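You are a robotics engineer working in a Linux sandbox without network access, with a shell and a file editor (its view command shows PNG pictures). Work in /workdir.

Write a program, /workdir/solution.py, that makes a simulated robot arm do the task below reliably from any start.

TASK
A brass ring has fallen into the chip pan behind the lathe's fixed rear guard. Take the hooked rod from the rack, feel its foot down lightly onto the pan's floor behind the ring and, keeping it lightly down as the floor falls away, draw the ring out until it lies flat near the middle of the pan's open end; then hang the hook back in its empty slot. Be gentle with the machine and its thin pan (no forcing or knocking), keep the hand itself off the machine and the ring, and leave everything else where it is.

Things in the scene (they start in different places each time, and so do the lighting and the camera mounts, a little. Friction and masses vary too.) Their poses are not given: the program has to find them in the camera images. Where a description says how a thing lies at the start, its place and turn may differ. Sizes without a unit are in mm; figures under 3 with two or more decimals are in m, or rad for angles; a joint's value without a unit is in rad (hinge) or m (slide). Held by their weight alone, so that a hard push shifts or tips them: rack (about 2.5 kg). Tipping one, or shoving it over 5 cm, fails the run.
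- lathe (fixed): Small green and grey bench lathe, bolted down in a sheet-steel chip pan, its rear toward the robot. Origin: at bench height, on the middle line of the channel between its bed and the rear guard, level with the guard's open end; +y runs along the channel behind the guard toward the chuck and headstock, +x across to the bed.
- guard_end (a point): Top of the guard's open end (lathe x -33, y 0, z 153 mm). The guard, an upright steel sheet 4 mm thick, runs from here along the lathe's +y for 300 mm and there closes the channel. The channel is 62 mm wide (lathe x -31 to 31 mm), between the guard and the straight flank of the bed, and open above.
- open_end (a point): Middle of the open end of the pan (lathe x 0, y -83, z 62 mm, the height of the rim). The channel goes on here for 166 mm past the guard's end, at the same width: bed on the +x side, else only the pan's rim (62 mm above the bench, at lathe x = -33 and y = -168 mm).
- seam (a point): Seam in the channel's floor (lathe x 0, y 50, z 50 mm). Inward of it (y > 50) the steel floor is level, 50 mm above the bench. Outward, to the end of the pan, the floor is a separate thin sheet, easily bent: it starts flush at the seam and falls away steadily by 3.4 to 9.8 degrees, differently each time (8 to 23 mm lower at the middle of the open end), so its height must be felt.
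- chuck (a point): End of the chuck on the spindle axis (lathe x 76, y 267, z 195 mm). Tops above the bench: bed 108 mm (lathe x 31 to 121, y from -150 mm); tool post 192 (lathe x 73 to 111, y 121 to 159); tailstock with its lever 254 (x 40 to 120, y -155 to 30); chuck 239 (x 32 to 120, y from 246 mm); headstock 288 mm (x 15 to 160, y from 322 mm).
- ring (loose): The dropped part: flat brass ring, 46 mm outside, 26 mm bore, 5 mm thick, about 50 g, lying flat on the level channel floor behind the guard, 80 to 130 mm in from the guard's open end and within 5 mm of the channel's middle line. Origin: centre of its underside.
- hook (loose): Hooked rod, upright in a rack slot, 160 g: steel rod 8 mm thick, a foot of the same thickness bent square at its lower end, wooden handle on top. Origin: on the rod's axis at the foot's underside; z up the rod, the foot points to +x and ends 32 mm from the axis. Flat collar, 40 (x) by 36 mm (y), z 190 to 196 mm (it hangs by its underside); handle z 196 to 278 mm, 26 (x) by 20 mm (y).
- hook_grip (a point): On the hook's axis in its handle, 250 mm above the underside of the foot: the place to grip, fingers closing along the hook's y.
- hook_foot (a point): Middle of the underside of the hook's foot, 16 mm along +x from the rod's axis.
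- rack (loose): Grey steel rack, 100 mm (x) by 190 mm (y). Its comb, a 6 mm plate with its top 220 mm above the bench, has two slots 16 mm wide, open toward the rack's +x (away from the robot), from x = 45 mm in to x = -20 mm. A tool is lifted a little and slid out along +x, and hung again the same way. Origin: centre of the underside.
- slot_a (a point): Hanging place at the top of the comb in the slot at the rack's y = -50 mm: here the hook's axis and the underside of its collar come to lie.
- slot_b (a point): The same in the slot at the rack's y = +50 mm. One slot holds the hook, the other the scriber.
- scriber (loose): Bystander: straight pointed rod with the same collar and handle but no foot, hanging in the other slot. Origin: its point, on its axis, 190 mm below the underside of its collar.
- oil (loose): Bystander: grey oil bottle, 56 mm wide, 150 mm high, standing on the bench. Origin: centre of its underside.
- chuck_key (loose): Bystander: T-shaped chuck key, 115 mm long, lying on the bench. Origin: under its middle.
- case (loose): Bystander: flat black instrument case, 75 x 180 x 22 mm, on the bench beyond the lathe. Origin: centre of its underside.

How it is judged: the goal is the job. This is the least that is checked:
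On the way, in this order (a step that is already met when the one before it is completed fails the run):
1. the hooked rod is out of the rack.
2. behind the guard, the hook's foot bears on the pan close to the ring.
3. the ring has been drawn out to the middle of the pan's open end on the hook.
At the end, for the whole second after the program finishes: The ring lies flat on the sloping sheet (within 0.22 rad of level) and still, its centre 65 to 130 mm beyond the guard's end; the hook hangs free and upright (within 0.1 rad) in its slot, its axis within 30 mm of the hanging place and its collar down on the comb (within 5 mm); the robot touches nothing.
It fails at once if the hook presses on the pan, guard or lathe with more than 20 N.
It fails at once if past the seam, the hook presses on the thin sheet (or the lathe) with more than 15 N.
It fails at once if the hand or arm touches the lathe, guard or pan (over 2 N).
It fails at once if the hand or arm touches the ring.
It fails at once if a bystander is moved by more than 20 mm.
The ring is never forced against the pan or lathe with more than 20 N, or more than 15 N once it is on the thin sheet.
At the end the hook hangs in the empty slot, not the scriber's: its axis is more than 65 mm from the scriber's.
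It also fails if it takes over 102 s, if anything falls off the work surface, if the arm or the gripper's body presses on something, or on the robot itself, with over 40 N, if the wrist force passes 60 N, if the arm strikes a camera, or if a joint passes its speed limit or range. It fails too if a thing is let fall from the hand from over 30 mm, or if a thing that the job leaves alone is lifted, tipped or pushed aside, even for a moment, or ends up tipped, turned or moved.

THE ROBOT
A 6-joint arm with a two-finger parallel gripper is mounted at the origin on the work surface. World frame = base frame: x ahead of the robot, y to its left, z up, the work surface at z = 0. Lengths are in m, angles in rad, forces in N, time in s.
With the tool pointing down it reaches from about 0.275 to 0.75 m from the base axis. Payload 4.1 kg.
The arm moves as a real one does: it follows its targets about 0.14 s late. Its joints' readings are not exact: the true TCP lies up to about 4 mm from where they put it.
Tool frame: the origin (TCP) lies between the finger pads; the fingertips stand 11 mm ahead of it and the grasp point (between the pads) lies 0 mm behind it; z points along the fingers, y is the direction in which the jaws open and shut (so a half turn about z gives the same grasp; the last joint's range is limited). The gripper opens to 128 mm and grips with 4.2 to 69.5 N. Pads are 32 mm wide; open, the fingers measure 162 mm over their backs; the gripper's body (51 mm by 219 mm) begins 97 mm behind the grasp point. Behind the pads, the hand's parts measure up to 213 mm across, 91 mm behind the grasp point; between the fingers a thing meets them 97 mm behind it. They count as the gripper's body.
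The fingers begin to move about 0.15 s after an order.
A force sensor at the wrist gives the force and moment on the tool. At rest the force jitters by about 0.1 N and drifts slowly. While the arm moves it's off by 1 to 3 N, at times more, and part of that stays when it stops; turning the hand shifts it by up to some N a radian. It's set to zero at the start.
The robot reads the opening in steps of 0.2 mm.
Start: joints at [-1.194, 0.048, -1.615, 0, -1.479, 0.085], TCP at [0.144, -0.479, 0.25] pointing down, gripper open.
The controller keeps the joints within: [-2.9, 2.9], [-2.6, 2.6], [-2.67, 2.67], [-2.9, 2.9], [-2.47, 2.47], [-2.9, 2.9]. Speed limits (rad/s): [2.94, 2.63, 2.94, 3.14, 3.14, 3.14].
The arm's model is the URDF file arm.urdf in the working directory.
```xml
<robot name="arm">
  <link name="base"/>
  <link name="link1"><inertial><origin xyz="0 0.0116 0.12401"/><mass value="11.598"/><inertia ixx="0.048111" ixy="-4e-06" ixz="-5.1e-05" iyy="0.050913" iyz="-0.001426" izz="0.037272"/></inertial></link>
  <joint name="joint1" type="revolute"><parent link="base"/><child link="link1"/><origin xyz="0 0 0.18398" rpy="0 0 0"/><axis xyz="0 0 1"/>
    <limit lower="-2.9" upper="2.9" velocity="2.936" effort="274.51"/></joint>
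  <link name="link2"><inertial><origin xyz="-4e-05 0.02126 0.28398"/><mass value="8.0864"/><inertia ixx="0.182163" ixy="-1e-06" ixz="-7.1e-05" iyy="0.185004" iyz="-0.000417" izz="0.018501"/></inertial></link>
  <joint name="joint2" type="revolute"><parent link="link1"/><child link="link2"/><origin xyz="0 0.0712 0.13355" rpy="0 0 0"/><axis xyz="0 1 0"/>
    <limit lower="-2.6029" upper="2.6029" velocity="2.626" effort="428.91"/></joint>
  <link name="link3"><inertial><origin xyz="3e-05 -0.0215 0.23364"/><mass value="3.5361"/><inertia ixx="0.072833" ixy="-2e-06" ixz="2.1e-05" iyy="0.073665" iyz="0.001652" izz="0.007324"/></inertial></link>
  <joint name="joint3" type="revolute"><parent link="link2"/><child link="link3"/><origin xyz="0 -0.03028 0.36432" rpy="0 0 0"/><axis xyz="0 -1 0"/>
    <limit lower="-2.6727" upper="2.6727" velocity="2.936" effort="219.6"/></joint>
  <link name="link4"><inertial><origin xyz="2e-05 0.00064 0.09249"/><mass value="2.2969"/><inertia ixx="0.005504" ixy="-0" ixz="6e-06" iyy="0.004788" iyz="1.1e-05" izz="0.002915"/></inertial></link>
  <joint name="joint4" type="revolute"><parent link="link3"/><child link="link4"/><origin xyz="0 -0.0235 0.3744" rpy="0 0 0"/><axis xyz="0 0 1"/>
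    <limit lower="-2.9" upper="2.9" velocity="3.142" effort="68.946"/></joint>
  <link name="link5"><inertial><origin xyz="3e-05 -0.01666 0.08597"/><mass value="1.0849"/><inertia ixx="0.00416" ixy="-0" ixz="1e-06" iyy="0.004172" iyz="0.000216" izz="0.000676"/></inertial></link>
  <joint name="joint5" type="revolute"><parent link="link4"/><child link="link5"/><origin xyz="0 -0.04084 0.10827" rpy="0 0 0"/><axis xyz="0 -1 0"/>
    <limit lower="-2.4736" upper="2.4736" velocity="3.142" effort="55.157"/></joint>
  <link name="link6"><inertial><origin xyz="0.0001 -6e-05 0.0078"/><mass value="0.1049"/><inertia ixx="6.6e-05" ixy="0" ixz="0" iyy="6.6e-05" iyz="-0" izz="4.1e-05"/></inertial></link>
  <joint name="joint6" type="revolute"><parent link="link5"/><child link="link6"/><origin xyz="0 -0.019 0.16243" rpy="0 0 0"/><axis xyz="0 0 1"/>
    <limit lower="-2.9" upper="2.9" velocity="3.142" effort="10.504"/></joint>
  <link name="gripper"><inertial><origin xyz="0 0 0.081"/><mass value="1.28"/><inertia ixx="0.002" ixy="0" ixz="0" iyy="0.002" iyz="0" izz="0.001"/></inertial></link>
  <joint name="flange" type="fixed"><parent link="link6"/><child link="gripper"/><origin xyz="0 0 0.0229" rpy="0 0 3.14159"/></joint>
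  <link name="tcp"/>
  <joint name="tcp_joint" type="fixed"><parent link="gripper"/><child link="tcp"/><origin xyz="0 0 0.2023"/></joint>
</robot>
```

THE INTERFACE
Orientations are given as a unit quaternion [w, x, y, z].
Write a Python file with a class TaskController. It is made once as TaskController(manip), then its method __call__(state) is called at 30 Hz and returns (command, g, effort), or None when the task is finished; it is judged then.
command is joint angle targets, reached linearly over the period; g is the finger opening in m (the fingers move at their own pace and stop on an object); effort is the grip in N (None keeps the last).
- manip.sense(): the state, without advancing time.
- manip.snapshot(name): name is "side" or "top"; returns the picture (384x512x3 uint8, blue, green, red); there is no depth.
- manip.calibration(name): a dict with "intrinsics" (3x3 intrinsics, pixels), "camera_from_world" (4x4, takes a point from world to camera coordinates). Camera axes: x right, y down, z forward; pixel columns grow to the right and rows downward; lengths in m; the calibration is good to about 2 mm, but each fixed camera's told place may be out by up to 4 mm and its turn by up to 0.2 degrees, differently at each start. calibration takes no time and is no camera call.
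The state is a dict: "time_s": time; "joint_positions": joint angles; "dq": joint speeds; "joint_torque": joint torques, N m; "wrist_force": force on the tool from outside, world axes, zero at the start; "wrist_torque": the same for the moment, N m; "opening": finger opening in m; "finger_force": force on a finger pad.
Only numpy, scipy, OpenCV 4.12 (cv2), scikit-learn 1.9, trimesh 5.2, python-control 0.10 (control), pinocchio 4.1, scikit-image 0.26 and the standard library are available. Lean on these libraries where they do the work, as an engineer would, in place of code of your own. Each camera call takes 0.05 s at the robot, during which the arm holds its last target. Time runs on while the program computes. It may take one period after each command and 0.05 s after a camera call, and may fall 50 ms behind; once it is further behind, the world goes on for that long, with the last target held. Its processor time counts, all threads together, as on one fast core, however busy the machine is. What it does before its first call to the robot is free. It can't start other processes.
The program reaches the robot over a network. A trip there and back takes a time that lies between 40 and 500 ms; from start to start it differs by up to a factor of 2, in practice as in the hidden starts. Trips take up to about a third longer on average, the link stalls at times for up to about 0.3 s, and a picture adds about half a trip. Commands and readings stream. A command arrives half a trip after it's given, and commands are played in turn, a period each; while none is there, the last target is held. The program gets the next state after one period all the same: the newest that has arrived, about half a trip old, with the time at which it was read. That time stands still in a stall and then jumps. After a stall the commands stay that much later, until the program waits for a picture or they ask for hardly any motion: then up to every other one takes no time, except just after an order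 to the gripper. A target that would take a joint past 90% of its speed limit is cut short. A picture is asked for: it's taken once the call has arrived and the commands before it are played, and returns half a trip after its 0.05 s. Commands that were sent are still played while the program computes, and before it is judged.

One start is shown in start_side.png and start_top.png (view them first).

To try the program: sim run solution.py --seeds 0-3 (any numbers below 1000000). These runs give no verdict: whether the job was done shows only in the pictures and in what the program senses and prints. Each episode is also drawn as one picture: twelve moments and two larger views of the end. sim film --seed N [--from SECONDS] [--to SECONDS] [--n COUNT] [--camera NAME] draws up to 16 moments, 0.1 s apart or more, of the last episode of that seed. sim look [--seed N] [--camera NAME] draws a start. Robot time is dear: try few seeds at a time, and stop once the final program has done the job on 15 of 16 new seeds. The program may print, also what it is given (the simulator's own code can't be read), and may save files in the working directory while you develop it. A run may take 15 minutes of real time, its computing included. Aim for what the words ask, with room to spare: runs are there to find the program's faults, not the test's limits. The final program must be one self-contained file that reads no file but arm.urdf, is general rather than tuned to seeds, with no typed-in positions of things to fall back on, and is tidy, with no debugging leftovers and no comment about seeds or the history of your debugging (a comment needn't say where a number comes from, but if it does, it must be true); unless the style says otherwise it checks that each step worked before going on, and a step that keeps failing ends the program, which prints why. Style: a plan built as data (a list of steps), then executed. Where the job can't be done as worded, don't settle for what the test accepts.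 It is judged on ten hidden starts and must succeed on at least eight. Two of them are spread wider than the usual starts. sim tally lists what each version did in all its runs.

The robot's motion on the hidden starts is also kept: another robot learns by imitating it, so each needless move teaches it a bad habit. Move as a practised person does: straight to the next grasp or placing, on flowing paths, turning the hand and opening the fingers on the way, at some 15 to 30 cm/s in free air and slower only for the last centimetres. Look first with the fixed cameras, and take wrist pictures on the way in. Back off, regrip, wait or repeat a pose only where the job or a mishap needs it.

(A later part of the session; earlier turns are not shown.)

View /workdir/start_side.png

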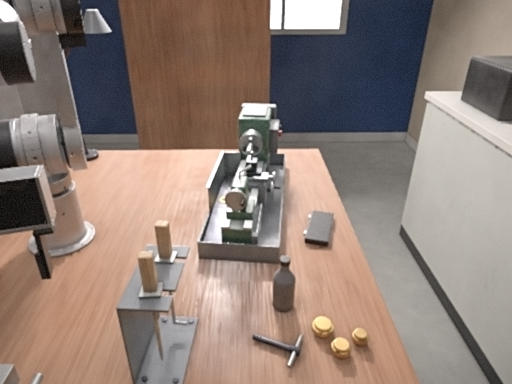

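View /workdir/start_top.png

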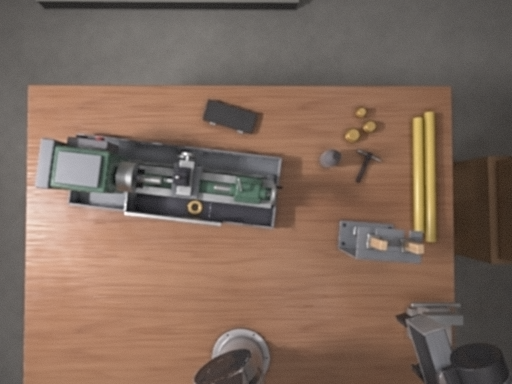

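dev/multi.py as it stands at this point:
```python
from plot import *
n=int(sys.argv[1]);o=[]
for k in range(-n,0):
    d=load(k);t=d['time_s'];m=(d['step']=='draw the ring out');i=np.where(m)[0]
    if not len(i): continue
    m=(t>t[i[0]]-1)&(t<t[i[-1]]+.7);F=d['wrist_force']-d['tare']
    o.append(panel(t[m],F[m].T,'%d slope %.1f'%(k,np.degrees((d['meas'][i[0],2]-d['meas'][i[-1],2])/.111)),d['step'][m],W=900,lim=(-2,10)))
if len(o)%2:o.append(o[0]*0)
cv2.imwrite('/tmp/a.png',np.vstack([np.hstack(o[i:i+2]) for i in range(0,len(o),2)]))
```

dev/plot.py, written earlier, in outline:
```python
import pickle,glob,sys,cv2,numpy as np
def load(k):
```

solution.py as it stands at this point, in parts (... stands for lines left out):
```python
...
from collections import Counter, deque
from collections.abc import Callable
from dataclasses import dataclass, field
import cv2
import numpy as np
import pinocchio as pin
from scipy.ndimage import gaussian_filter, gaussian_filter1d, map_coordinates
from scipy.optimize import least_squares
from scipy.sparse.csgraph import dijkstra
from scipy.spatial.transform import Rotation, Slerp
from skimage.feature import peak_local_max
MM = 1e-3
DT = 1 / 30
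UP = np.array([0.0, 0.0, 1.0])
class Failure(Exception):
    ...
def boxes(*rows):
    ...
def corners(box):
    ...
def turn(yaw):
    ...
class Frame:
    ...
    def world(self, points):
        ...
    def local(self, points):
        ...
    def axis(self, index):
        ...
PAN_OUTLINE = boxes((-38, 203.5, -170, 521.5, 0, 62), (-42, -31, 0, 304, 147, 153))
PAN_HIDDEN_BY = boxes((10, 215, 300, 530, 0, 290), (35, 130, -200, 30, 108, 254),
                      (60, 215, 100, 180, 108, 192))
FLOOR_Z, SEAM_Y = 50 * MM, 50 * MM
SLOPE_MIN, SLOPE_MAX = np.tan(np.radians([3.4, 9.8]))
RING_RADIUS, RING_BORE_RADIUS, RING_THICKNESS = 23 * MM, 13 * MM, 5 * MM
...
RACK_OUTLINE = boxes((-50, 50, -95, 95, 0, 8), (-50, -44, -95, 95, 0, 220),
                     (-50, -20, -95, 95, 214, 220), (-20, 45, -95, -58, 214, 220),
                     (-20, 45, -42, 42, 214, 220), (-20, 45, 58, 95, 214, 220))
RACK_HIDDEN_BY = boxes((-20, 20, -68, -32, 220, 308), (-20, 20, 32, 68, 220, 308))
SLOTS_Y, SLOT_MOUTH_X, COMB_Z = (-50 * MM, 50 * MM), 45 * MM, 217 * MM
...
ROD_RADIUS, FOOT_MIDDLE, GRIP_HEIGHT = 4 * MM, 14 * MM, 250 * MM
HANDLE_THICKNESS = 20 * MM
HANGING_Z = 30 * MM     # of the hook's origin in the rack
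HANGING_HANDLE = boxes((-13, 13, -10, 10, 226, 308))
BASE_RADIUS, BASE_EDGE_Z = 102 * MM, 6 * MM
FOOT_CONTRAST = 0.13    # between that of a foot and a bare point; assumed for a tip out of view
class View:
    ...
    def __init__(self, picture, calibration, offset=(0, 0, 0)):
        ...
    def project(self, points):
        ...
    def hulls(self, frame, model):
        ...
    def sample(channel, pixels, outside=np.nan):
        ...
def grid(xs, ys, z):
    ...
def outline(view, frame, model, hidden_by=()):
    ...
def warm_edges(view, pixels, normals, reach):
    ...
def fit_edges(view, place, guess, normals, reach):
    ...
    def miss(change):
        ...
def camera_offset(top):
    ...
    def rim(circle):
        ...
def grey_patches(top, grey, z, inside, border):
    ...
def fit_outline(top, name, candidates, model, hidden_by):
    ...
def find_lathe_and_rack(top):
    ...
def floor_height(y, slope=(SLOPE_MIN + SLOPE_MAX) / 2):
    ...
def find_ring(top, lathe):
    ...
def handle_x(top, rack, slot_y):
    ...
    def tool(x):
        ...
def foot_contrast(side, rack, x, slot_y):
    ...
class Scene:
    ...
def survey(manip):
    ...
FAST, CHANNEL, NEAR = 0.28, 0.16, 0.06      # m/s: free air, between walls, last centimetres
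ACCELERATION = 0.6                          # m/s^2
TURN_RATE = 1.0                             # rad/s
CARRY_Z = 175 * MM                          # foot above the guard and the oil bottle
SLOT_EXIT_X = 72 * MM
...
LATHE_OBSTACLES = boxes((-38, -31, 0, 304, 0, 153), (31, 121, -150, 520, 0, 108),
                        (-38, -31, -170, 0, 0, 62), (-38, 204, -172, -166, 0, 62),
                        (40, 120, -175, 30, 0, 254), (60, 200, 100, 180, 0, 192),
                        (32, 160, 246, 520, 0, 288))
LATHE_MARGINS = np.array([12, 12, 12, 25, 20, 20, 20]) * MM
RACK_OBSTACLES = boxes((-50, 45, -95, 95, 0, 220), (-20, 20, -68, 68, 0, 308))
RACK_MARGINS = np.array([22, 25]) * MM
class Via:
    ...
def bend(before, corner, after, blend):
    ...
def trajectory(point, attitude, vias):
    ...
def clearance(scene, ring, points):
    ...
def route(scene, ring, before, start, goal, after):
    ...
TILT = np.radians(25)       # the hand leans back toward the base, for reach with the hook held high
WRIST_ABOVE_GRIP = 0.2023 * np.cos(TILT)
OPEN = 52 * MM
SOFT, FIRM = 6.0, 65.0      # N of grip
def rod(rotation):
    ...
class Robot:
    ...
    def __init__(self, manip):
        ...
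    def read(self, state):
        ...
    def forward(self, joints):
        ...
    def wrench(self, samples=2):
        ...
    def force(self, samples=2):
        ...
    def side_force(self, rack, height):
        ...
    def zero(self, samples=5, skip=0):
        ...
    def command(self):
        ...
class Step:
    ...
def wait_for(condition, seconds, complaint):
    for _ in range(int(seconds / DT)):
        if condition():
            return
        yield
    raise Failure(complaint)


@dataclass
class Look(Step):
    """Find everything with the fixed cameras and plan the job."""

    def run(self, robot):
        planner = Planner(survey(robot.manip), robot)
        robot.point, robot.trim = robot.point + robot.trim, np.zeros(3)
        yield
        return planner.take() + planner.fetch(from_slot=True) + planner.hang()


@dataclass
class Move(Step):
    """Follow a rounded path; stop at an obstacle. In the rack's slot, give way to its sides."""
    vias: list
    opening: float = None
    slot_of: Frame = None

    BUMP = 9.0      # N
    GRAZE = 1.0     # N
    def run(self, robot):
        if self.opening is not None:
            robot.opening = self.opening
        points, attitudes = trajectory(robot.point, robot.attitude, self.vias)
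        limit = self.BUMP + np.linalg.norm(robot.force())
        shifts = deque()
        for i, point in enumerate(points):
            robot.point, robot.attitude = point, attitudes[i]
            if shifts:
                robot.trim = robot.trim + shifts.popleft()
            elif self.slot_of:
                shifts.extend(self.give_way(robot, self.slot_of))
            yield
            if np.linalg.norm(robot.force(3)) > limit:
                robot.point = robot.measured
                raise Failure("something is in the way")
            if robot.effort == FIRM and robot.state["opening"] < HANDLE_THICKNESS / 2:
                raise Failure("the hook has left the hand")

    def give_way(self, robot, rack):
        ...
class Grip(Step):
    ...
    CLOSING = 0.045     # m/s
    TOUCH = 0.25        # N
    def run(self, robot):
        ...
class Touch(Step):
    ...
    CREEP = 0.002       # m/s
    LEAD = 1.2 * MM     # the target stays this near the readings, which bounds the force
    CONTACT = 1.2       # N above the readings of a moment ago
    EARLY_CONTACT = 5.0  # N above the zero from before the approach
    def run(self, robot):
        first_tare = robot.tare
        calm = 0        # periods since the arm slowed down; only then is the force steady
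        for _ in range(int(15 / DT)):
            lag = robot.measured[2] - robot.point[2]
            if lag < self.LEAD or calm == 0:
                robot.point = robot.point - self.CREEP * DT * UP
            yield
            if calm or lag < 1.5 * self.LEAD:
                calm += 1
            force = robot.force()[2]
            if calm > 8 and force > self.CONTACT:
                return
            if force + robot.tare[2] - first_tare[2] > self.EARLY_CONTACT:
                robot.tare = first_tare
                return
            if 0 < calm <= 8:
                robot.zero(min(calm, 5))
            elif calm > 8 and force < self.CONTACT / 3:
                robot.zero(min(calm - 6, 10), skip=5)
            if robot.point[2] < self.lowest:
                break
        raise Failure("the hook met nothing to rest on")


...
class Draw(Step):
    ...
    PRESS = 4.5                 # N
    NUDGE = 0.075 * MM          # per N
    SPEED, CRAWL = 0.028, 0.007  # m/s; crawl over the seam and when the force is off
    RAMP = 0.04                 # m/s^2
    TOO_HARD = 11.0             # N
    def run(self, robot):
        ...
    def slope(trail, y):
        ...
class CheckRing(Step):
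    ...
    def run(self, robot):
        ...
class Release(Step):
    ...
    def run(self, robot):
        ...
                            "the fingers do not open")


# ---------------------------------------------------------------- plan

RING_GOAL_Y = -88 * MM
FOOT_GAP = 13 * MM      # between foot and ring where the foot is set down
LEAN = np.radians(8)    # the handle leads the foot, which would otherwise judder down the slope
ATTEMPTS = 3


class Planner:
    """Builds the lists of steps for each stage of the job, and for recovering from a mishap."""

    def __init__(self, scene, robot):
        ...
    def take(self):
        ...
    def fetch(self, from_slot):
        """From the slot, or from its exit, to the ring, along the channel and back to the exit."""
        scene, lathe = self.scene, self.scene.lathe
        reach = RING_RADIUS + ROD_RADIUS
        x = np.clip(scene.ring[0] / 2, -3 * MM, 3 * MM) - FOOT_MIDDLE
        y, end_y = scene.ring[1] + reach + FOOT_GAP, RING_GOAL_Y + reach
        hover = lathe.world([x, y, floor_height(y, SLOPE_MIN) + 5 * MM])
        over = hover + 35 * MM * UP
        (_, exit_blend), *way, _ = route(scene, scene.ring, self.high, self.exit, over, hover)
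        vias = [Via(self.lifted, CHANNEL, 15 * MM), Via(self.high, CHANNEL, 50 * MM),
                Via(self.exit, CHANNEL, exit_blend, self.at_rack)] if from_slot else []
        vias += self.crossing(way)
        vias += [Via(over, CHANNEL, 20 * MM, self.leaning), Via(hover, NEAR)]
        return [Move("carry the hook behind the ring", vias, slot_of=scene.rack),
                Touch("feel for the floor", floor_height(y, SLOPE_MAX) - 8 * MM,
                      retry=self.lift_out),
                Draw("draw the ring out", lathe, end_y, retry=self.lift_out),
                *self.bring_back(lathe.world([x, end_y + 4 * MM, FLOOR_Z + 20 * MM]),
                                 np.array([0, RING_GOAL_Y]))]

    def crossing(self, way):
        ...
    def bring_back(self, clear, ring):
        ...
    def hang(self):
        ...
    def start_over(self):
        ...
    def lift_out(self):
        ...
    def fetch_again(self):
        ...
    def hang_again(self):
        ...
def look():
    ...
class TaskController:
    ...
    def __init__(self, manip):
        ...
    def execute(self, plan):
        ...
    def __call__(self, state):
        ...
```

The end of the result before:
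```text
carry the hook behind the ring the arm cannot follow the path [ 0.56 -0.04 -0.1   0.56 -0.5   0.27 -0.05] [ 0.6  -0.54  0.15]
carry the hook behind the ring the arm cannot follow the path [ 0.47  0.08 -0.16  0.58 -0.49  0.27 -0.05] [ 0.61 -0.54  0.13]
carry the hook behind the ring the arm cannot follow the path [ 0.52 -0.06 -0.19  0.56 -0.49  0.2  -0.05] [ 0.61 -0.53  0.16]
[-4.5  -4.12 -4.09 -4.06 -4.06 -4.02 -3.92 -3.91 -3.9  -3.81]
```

```bash
cd /workdir; cat solution.py dev/logtail.py > dev/try.py; sim run dev/try.py --seeds 100-105 | grep -v drawn; cd dev; python multi.py 6; cat > stats.py <<'E'
from plot import *
for k in range(-int(sys.argv[1]),0):
    d=load(k);F=d['wrist_force']-d['tare'];S=d['step'];t=d['time_s'];i=np.where(S=='draw the ring out')[0];j=np.where(S=='let go')[0]
    sl=S=='slide the hook into its slot'
    print(k,'floor %.1f comb %.1f'%(d['meas'][i[0],2]*1e3,d['meas'][j[0],2]*1e3),'draw F %.1f..%.1f'%(F[i,2].min(),F[i,2].max()),'slotM %.2f'%abs((d['wrist_torque']-d['mtare'])[sl,0]).max(),'moveF',[round(float(np.linalg.norm(F[S==s][15:],axis=1).max()),1) for s in dict.fromkeys(S) if s[:5] in('reach','carry','slide')],[round(float(np.ptp(t[S==s])),1) for s in dict.fromkeys(S)], 'trims',len(np.unique(d['trim'][t>t[S=='grip the hook'].max()],axis=0)))
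E
python stats.py 6
```

View /tmp/a.png

```text
seed 100: ran (32.68 s, 0.18 s of it while the program computed)
  peaks (forces smoothed over 0.04 s; joint_speed as a share of its limit): {'wrist_N': 6.19, 'joint_speed': 0.31}
  printed:
    end 31.2167 withdraw the hand ring [-0.004 -0.084] trim [-0.0001  0.0037  0.    ]
seed 101: ran (32.47 s, 0.18 s of it while the program computed)
  peaks (forces smoothed over 0.04 s; joint_speed as a share of its limit): {'wrist_N': 6.79, 'joint_speed': 0.24}
  printed:
    end 30.9167 withdraw the hand ring [ 0.001 -0.087] trim [0.    0.001 0.   ]
seed 102: ran (31.34 s, 0.17 s of it while the program computed)
  peaks (forces smoothed over 0.04 s; joint_speed as a share of its limit): {'wrist_N': 6.51, 'joint_speed': 0.35}
  printed:
    end 29.8833 withdraw the hand ring [-0.007 -0.084] trim [-0.0003  0.0035  0.    ]
seed 103: ran (31.46 s, 0.14 s of it while the program computed)
  peaks (forces smoothed over 0.04 s; joint_speed as a share of its limit): {'wrist_N': 5.54, 'joint_speed': 0.29}
  printed:
    end 29.9667 withdraw the hand ring [-0.004 -0.088] trim [0.     0.0018 0.    ]
seed 104: ran (32.82 s, 0.22 s of it while the program computed)
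  peaks (forces smoothed over 0.04 s; joint_speed as a share of its limit): {'wrist_N': 5.96, 'joint_speed': 0.33}
  printed:
    end 31.3583 withdraw the hand ring [ 0.003 -0.087] trim [-0.0001  0.001   0.    ]
seed 105: ran (32.98 s, 0.18 s of it while the program computed)
  peaks (forces smoothed over 0.04 s; joint_speed as a share of its limit): {'wrist_N': 5.28, 'joint_speed': 0.34}
  printed:
    end 31.5417 withdraw the hand ring [ 0.001 -0.088] trim [0.0002 0.0019 0.    ]
6 run
-6 floor 49.3 comb 29.9 draw F 1.5..6.9 slotM 0.06 moveF [3.5, 3.7, 2.4, 3.1] [0.0, 2.5, 1.7, 4.8, 3.2, 10.0, 1.9, 0.0, 2.0, 1.6, 0.3, 0.7] trims 1
-5 floor 49.0 comb 29.9 draw F 1.5..7.3 slotM 0.04 moveF [3.3, 4.8, 2.9, 3.7] [0.0, 2.5, 1.6, 4.1, 3.3, 10.9, 1.5, 0.0, 2.0, 1.6, 0.3, 0.7] trims 1
-4 floor 49.5 comb 30.0 draw F 1.8..7.3 slotM 0.03 moveF [3.3, 4.7, 3.1, 2.9] [0.0, 2.6, 1.4, 5.2, 3.0, 10.7, 2.4, 0.0, 2.0, 1.5, 0.3, 0.7] trims 1
-3 floor 49.2 comb 30.0 draw F 1.5..7.3 slotM 0.02 moveF [3.1, 3.9, 3.4, 2.3] [0.0, 2.5, 1.7, 5.1, 3.3, 10.8, 2.0, 0.0, 2.0, 1.6, 0.3, 0.7] trims 1
-2 floor 49.1 comb 30.0 draw F 1.8..6.9 slotM 0.04 moveF [2.8, 3.8, 3.7, 2.3] [0.0, 2.4, 1.3, 5.4, 3.4, 10.6, 2.3, 0.0, 2.0, 1.6, 0.3, 0.7] trims 1
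-1 floor 49.1 comb 30.0 draw F 1.4..6.2 slotM 0.03 moveF [3.5, 3.8, 3.5, 2.9] [0.0, 2.2, 1.4, 5.6, 3.2, 10.9, 2.5, 0.0, 2.0, 1.6, 0.3, 0.7] trims 1
```

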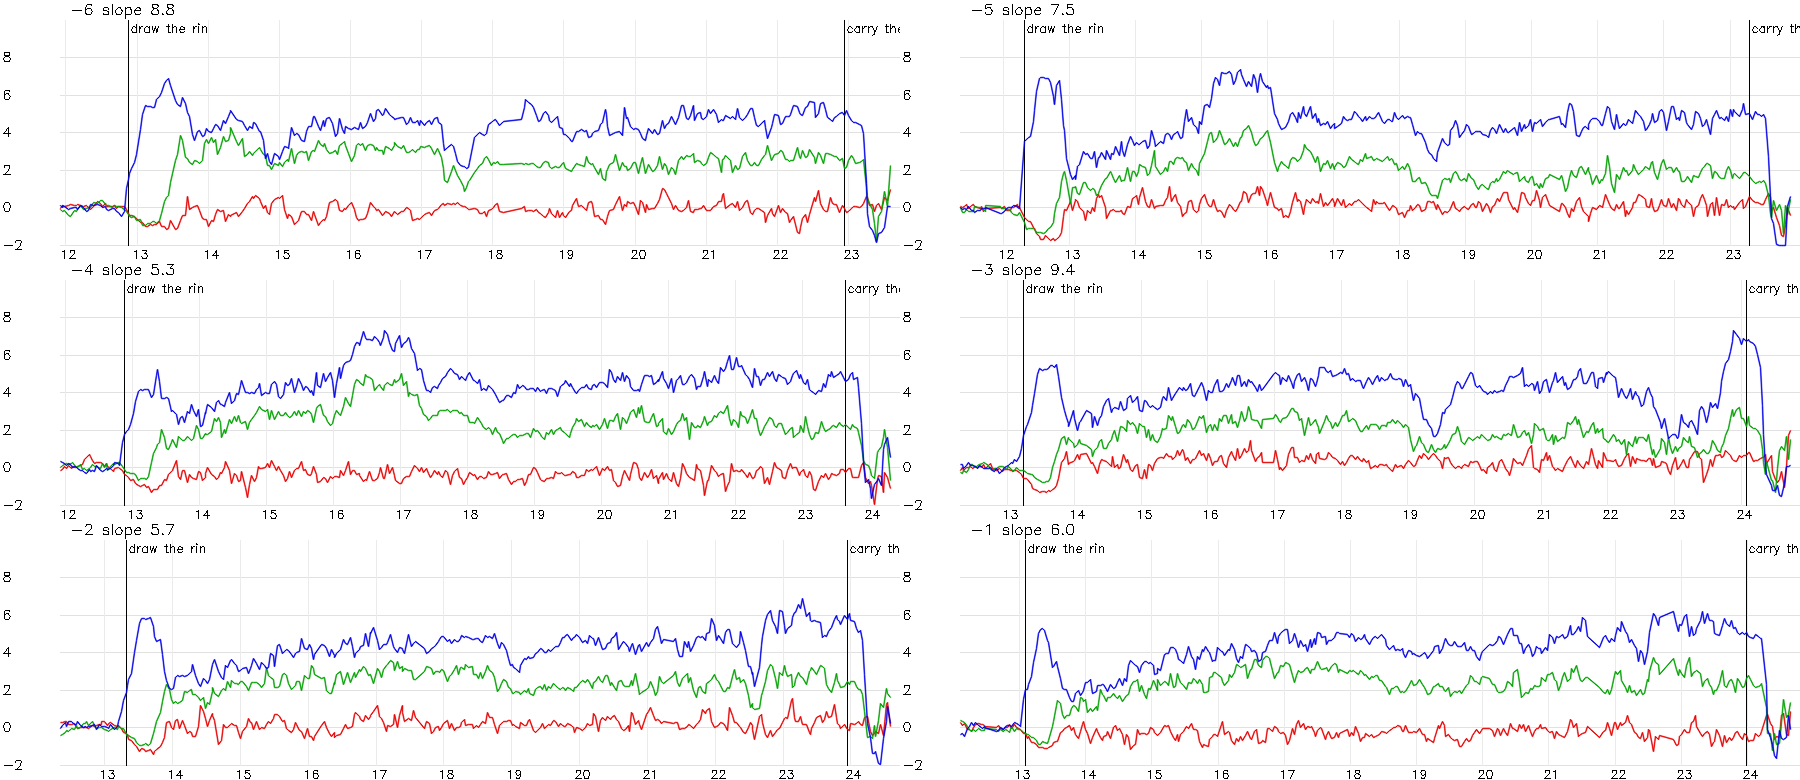

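```bash
cd /workdir/dev; python - <<'E'
s=open('p3.py').read()
def rep(a,b):
    global s
    assert a in s,a
    s=s.replace(a,b)
rep("""                robot.point = robot.measured
""","""                hit = np.linalg.norm(points[:i + 1] - robot.measured, axis=1).argmin()
                for back in range(i, max(hit - 5, -1), -1):
                    robot.point, robot.attitude = points[back], attitudes[back]
                    yield
""")
rep("Follow a rounded path; stop at an obstacle. In the rack's slot, give way to its sides.","Follow a rounded path; back off an obstacle. In the rack's slot, give way to its sides.")
rep("SLOPE_MIN) + 5 * MM]","SLOPE_MIN) + 4 * MM]")
open('p3.py','w').write(s)
E
cat p1.py p2.py p3.py > ../solution.py
cat > faults.py <<'E'

_n=Counter()
_take,_fetch,_chk=Planner.take,Planner.fetch,CheckRing.run
def take(s):
    p=_take(s);_n['t']+=1
    if _n['t']==1: p[0].vias[-1].point=s.hanging-.05*s.scene.rack.axis(0)
    return p
def fetch(s,from_slot):
    p=_fetch(s,from_slot);_n['f']+=1
    if _n['f']==2: p[2].end_y=.02
    if _n['f']==2: p[3:]=s.bring_back(s.scene.lathe.world([-.014,.024,.08]),np.array([0,-.007]))
    return p
def chk(s,R):
    yield from _chk(s,R)
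    for _ in range(10): R.trim=R.trim+.00055*s.scene.rack.axis(1); yield
Planner.take,Planner.fetch,CheckRing.run=take,fetch,chk
_n['f']=0
E
cat ../solution.py faults.py logtail.py > try.py; cd ..; sim run dev/try.py --seeds 106; cd dev; python plot.py -1
```

View /tmp/a.png

```text
seed 106: ran (51.69 s, 0.35 s of it while the program computed)
  peaks (forces smoothed over 0.04 s; joint_speed as a share of its limit): {'wrist_N': 6.14, 'joint_speed': 0.41}
  printed:
    grip the hook: the fingers found nothing to hold; trying again
    check the ring: the ring lies at y = -7 mm in the channel; trying again
    end 50.2417 withdraw the hand ring [ 0.    -0.088] trim [-0.0005  0.0035  0.    ]
seed 106 drawn, picture: /workdir/pics/film_37_106.png
1 run
```

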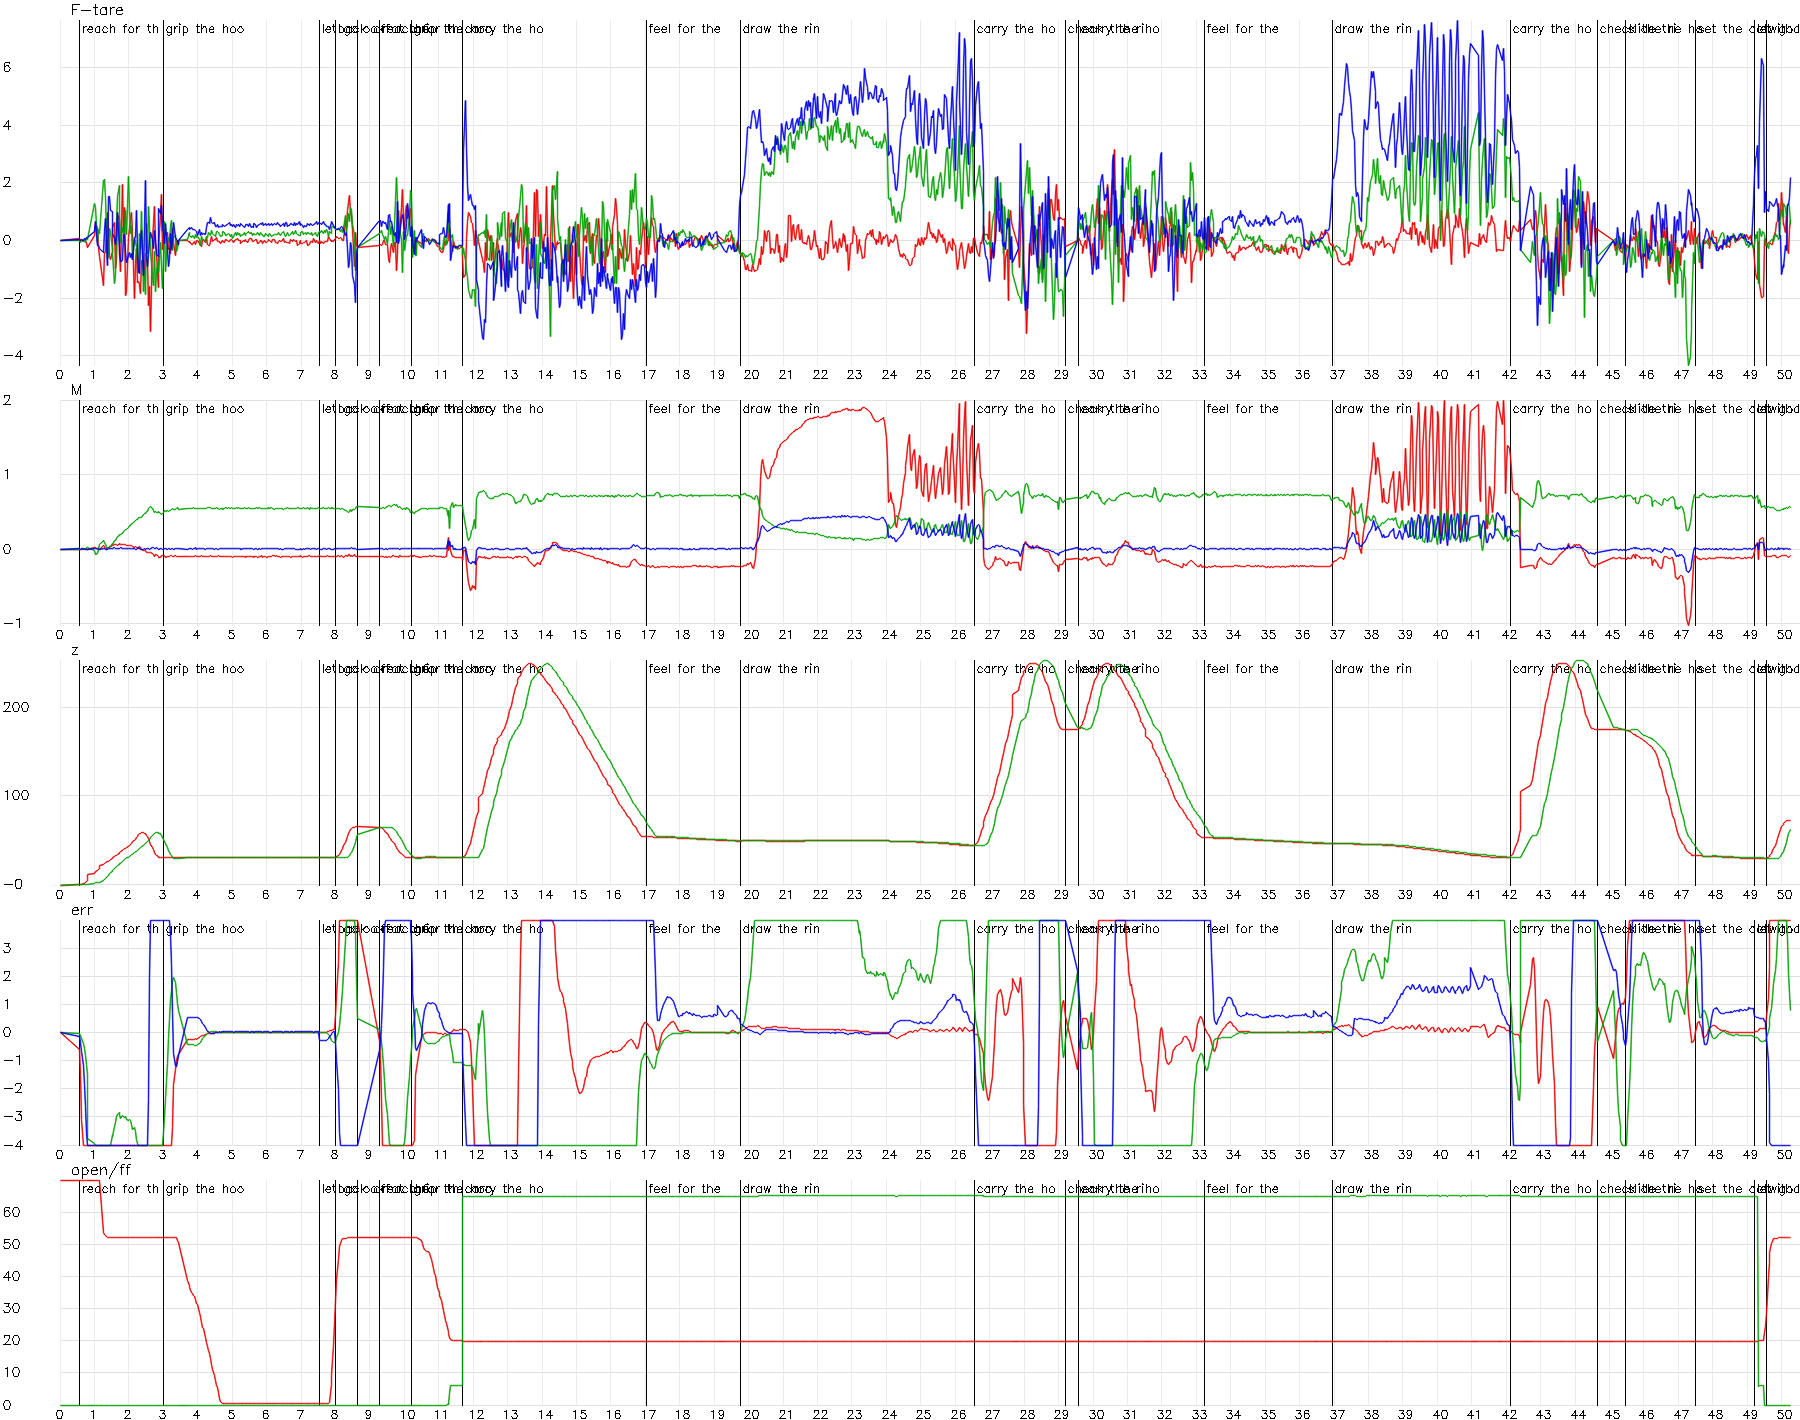

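```bash
cd /workdir/dev; python - <<'E'
s=open('p3.py').read()
def rep(a,b):
    global s
    assert a in s,a
    s=s.replace(a,b)
rep("np.radians(8)    #","np.radians(12)   #")
rep("""            elif calm > 8 and force < self.CONTACT / 3:
                robot.zero(min(calm - 6, 10), skip=5)""","""            elif calm > 14:
                robot.zero(min(calm - 10, 9), skip=7)""")
open('p3.py','w').write(s)
E
cat p1.py p2.py p3.py > ../solution.py; cat ../solution.py logtail.py > try.py; cd ..; sim run dev/try.py --seeds 106 | grep -v drawn;  sim run dev/try.py --seeds 3; cd dev; python multi.py 2; python stats.py 2
```

View /tmp/a.png

```text
seed 106: ran (31.69 s, 0.18 s of it while the program computed)
  peaks (forces smoothed over 0.04 s; joint_speed as a share of its limit): {'wrist_N': 5.56, 'joint_speed': 0.4}
  printed:
    end 30.2583 withdraw the hand ring [ 0.    -0.088] trim [-0.0003  0.0019  0.    ]
1 run
seed 3: ran (32.21 s, 0.32 s of it while the program computed)
  peaks (forces smoothed over 0.04 s; joint_speed as a share of its limit): {'wrist_N': 5.38, 'joint_speed': 0.28}
  printed:
    end 30.7333 withdraw the hand ring [ 0.001 -0.087] trim [0.0001 0.0029 0.    ]
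seed 3 drawn, picture: /workdir/pics/film_39_3.png
1 run
-2 floor 49.5 comb 30.0 draw F 1.4..6.4 slotM 0.03 moveF [3.3, 4.0, 3.8, 1.8] [0.0, 2.6, 1.8, 5.3, 2.5, 9.9, 2.5, 0.0, 2.0, 1.6, 0.3, 0.7] trims 1
-1 floor 49.3 comb 29.8 draw F 1.8..6.9 slotM 0.03 moveF [3.1, 3.6, 3.9, 2.7] [0.0, 2.5, 1.5, 5.2, 2.7, 10.4, 2.3, 0.0, 2.0, 1.7, 0.4, 0.7] trims 1
```

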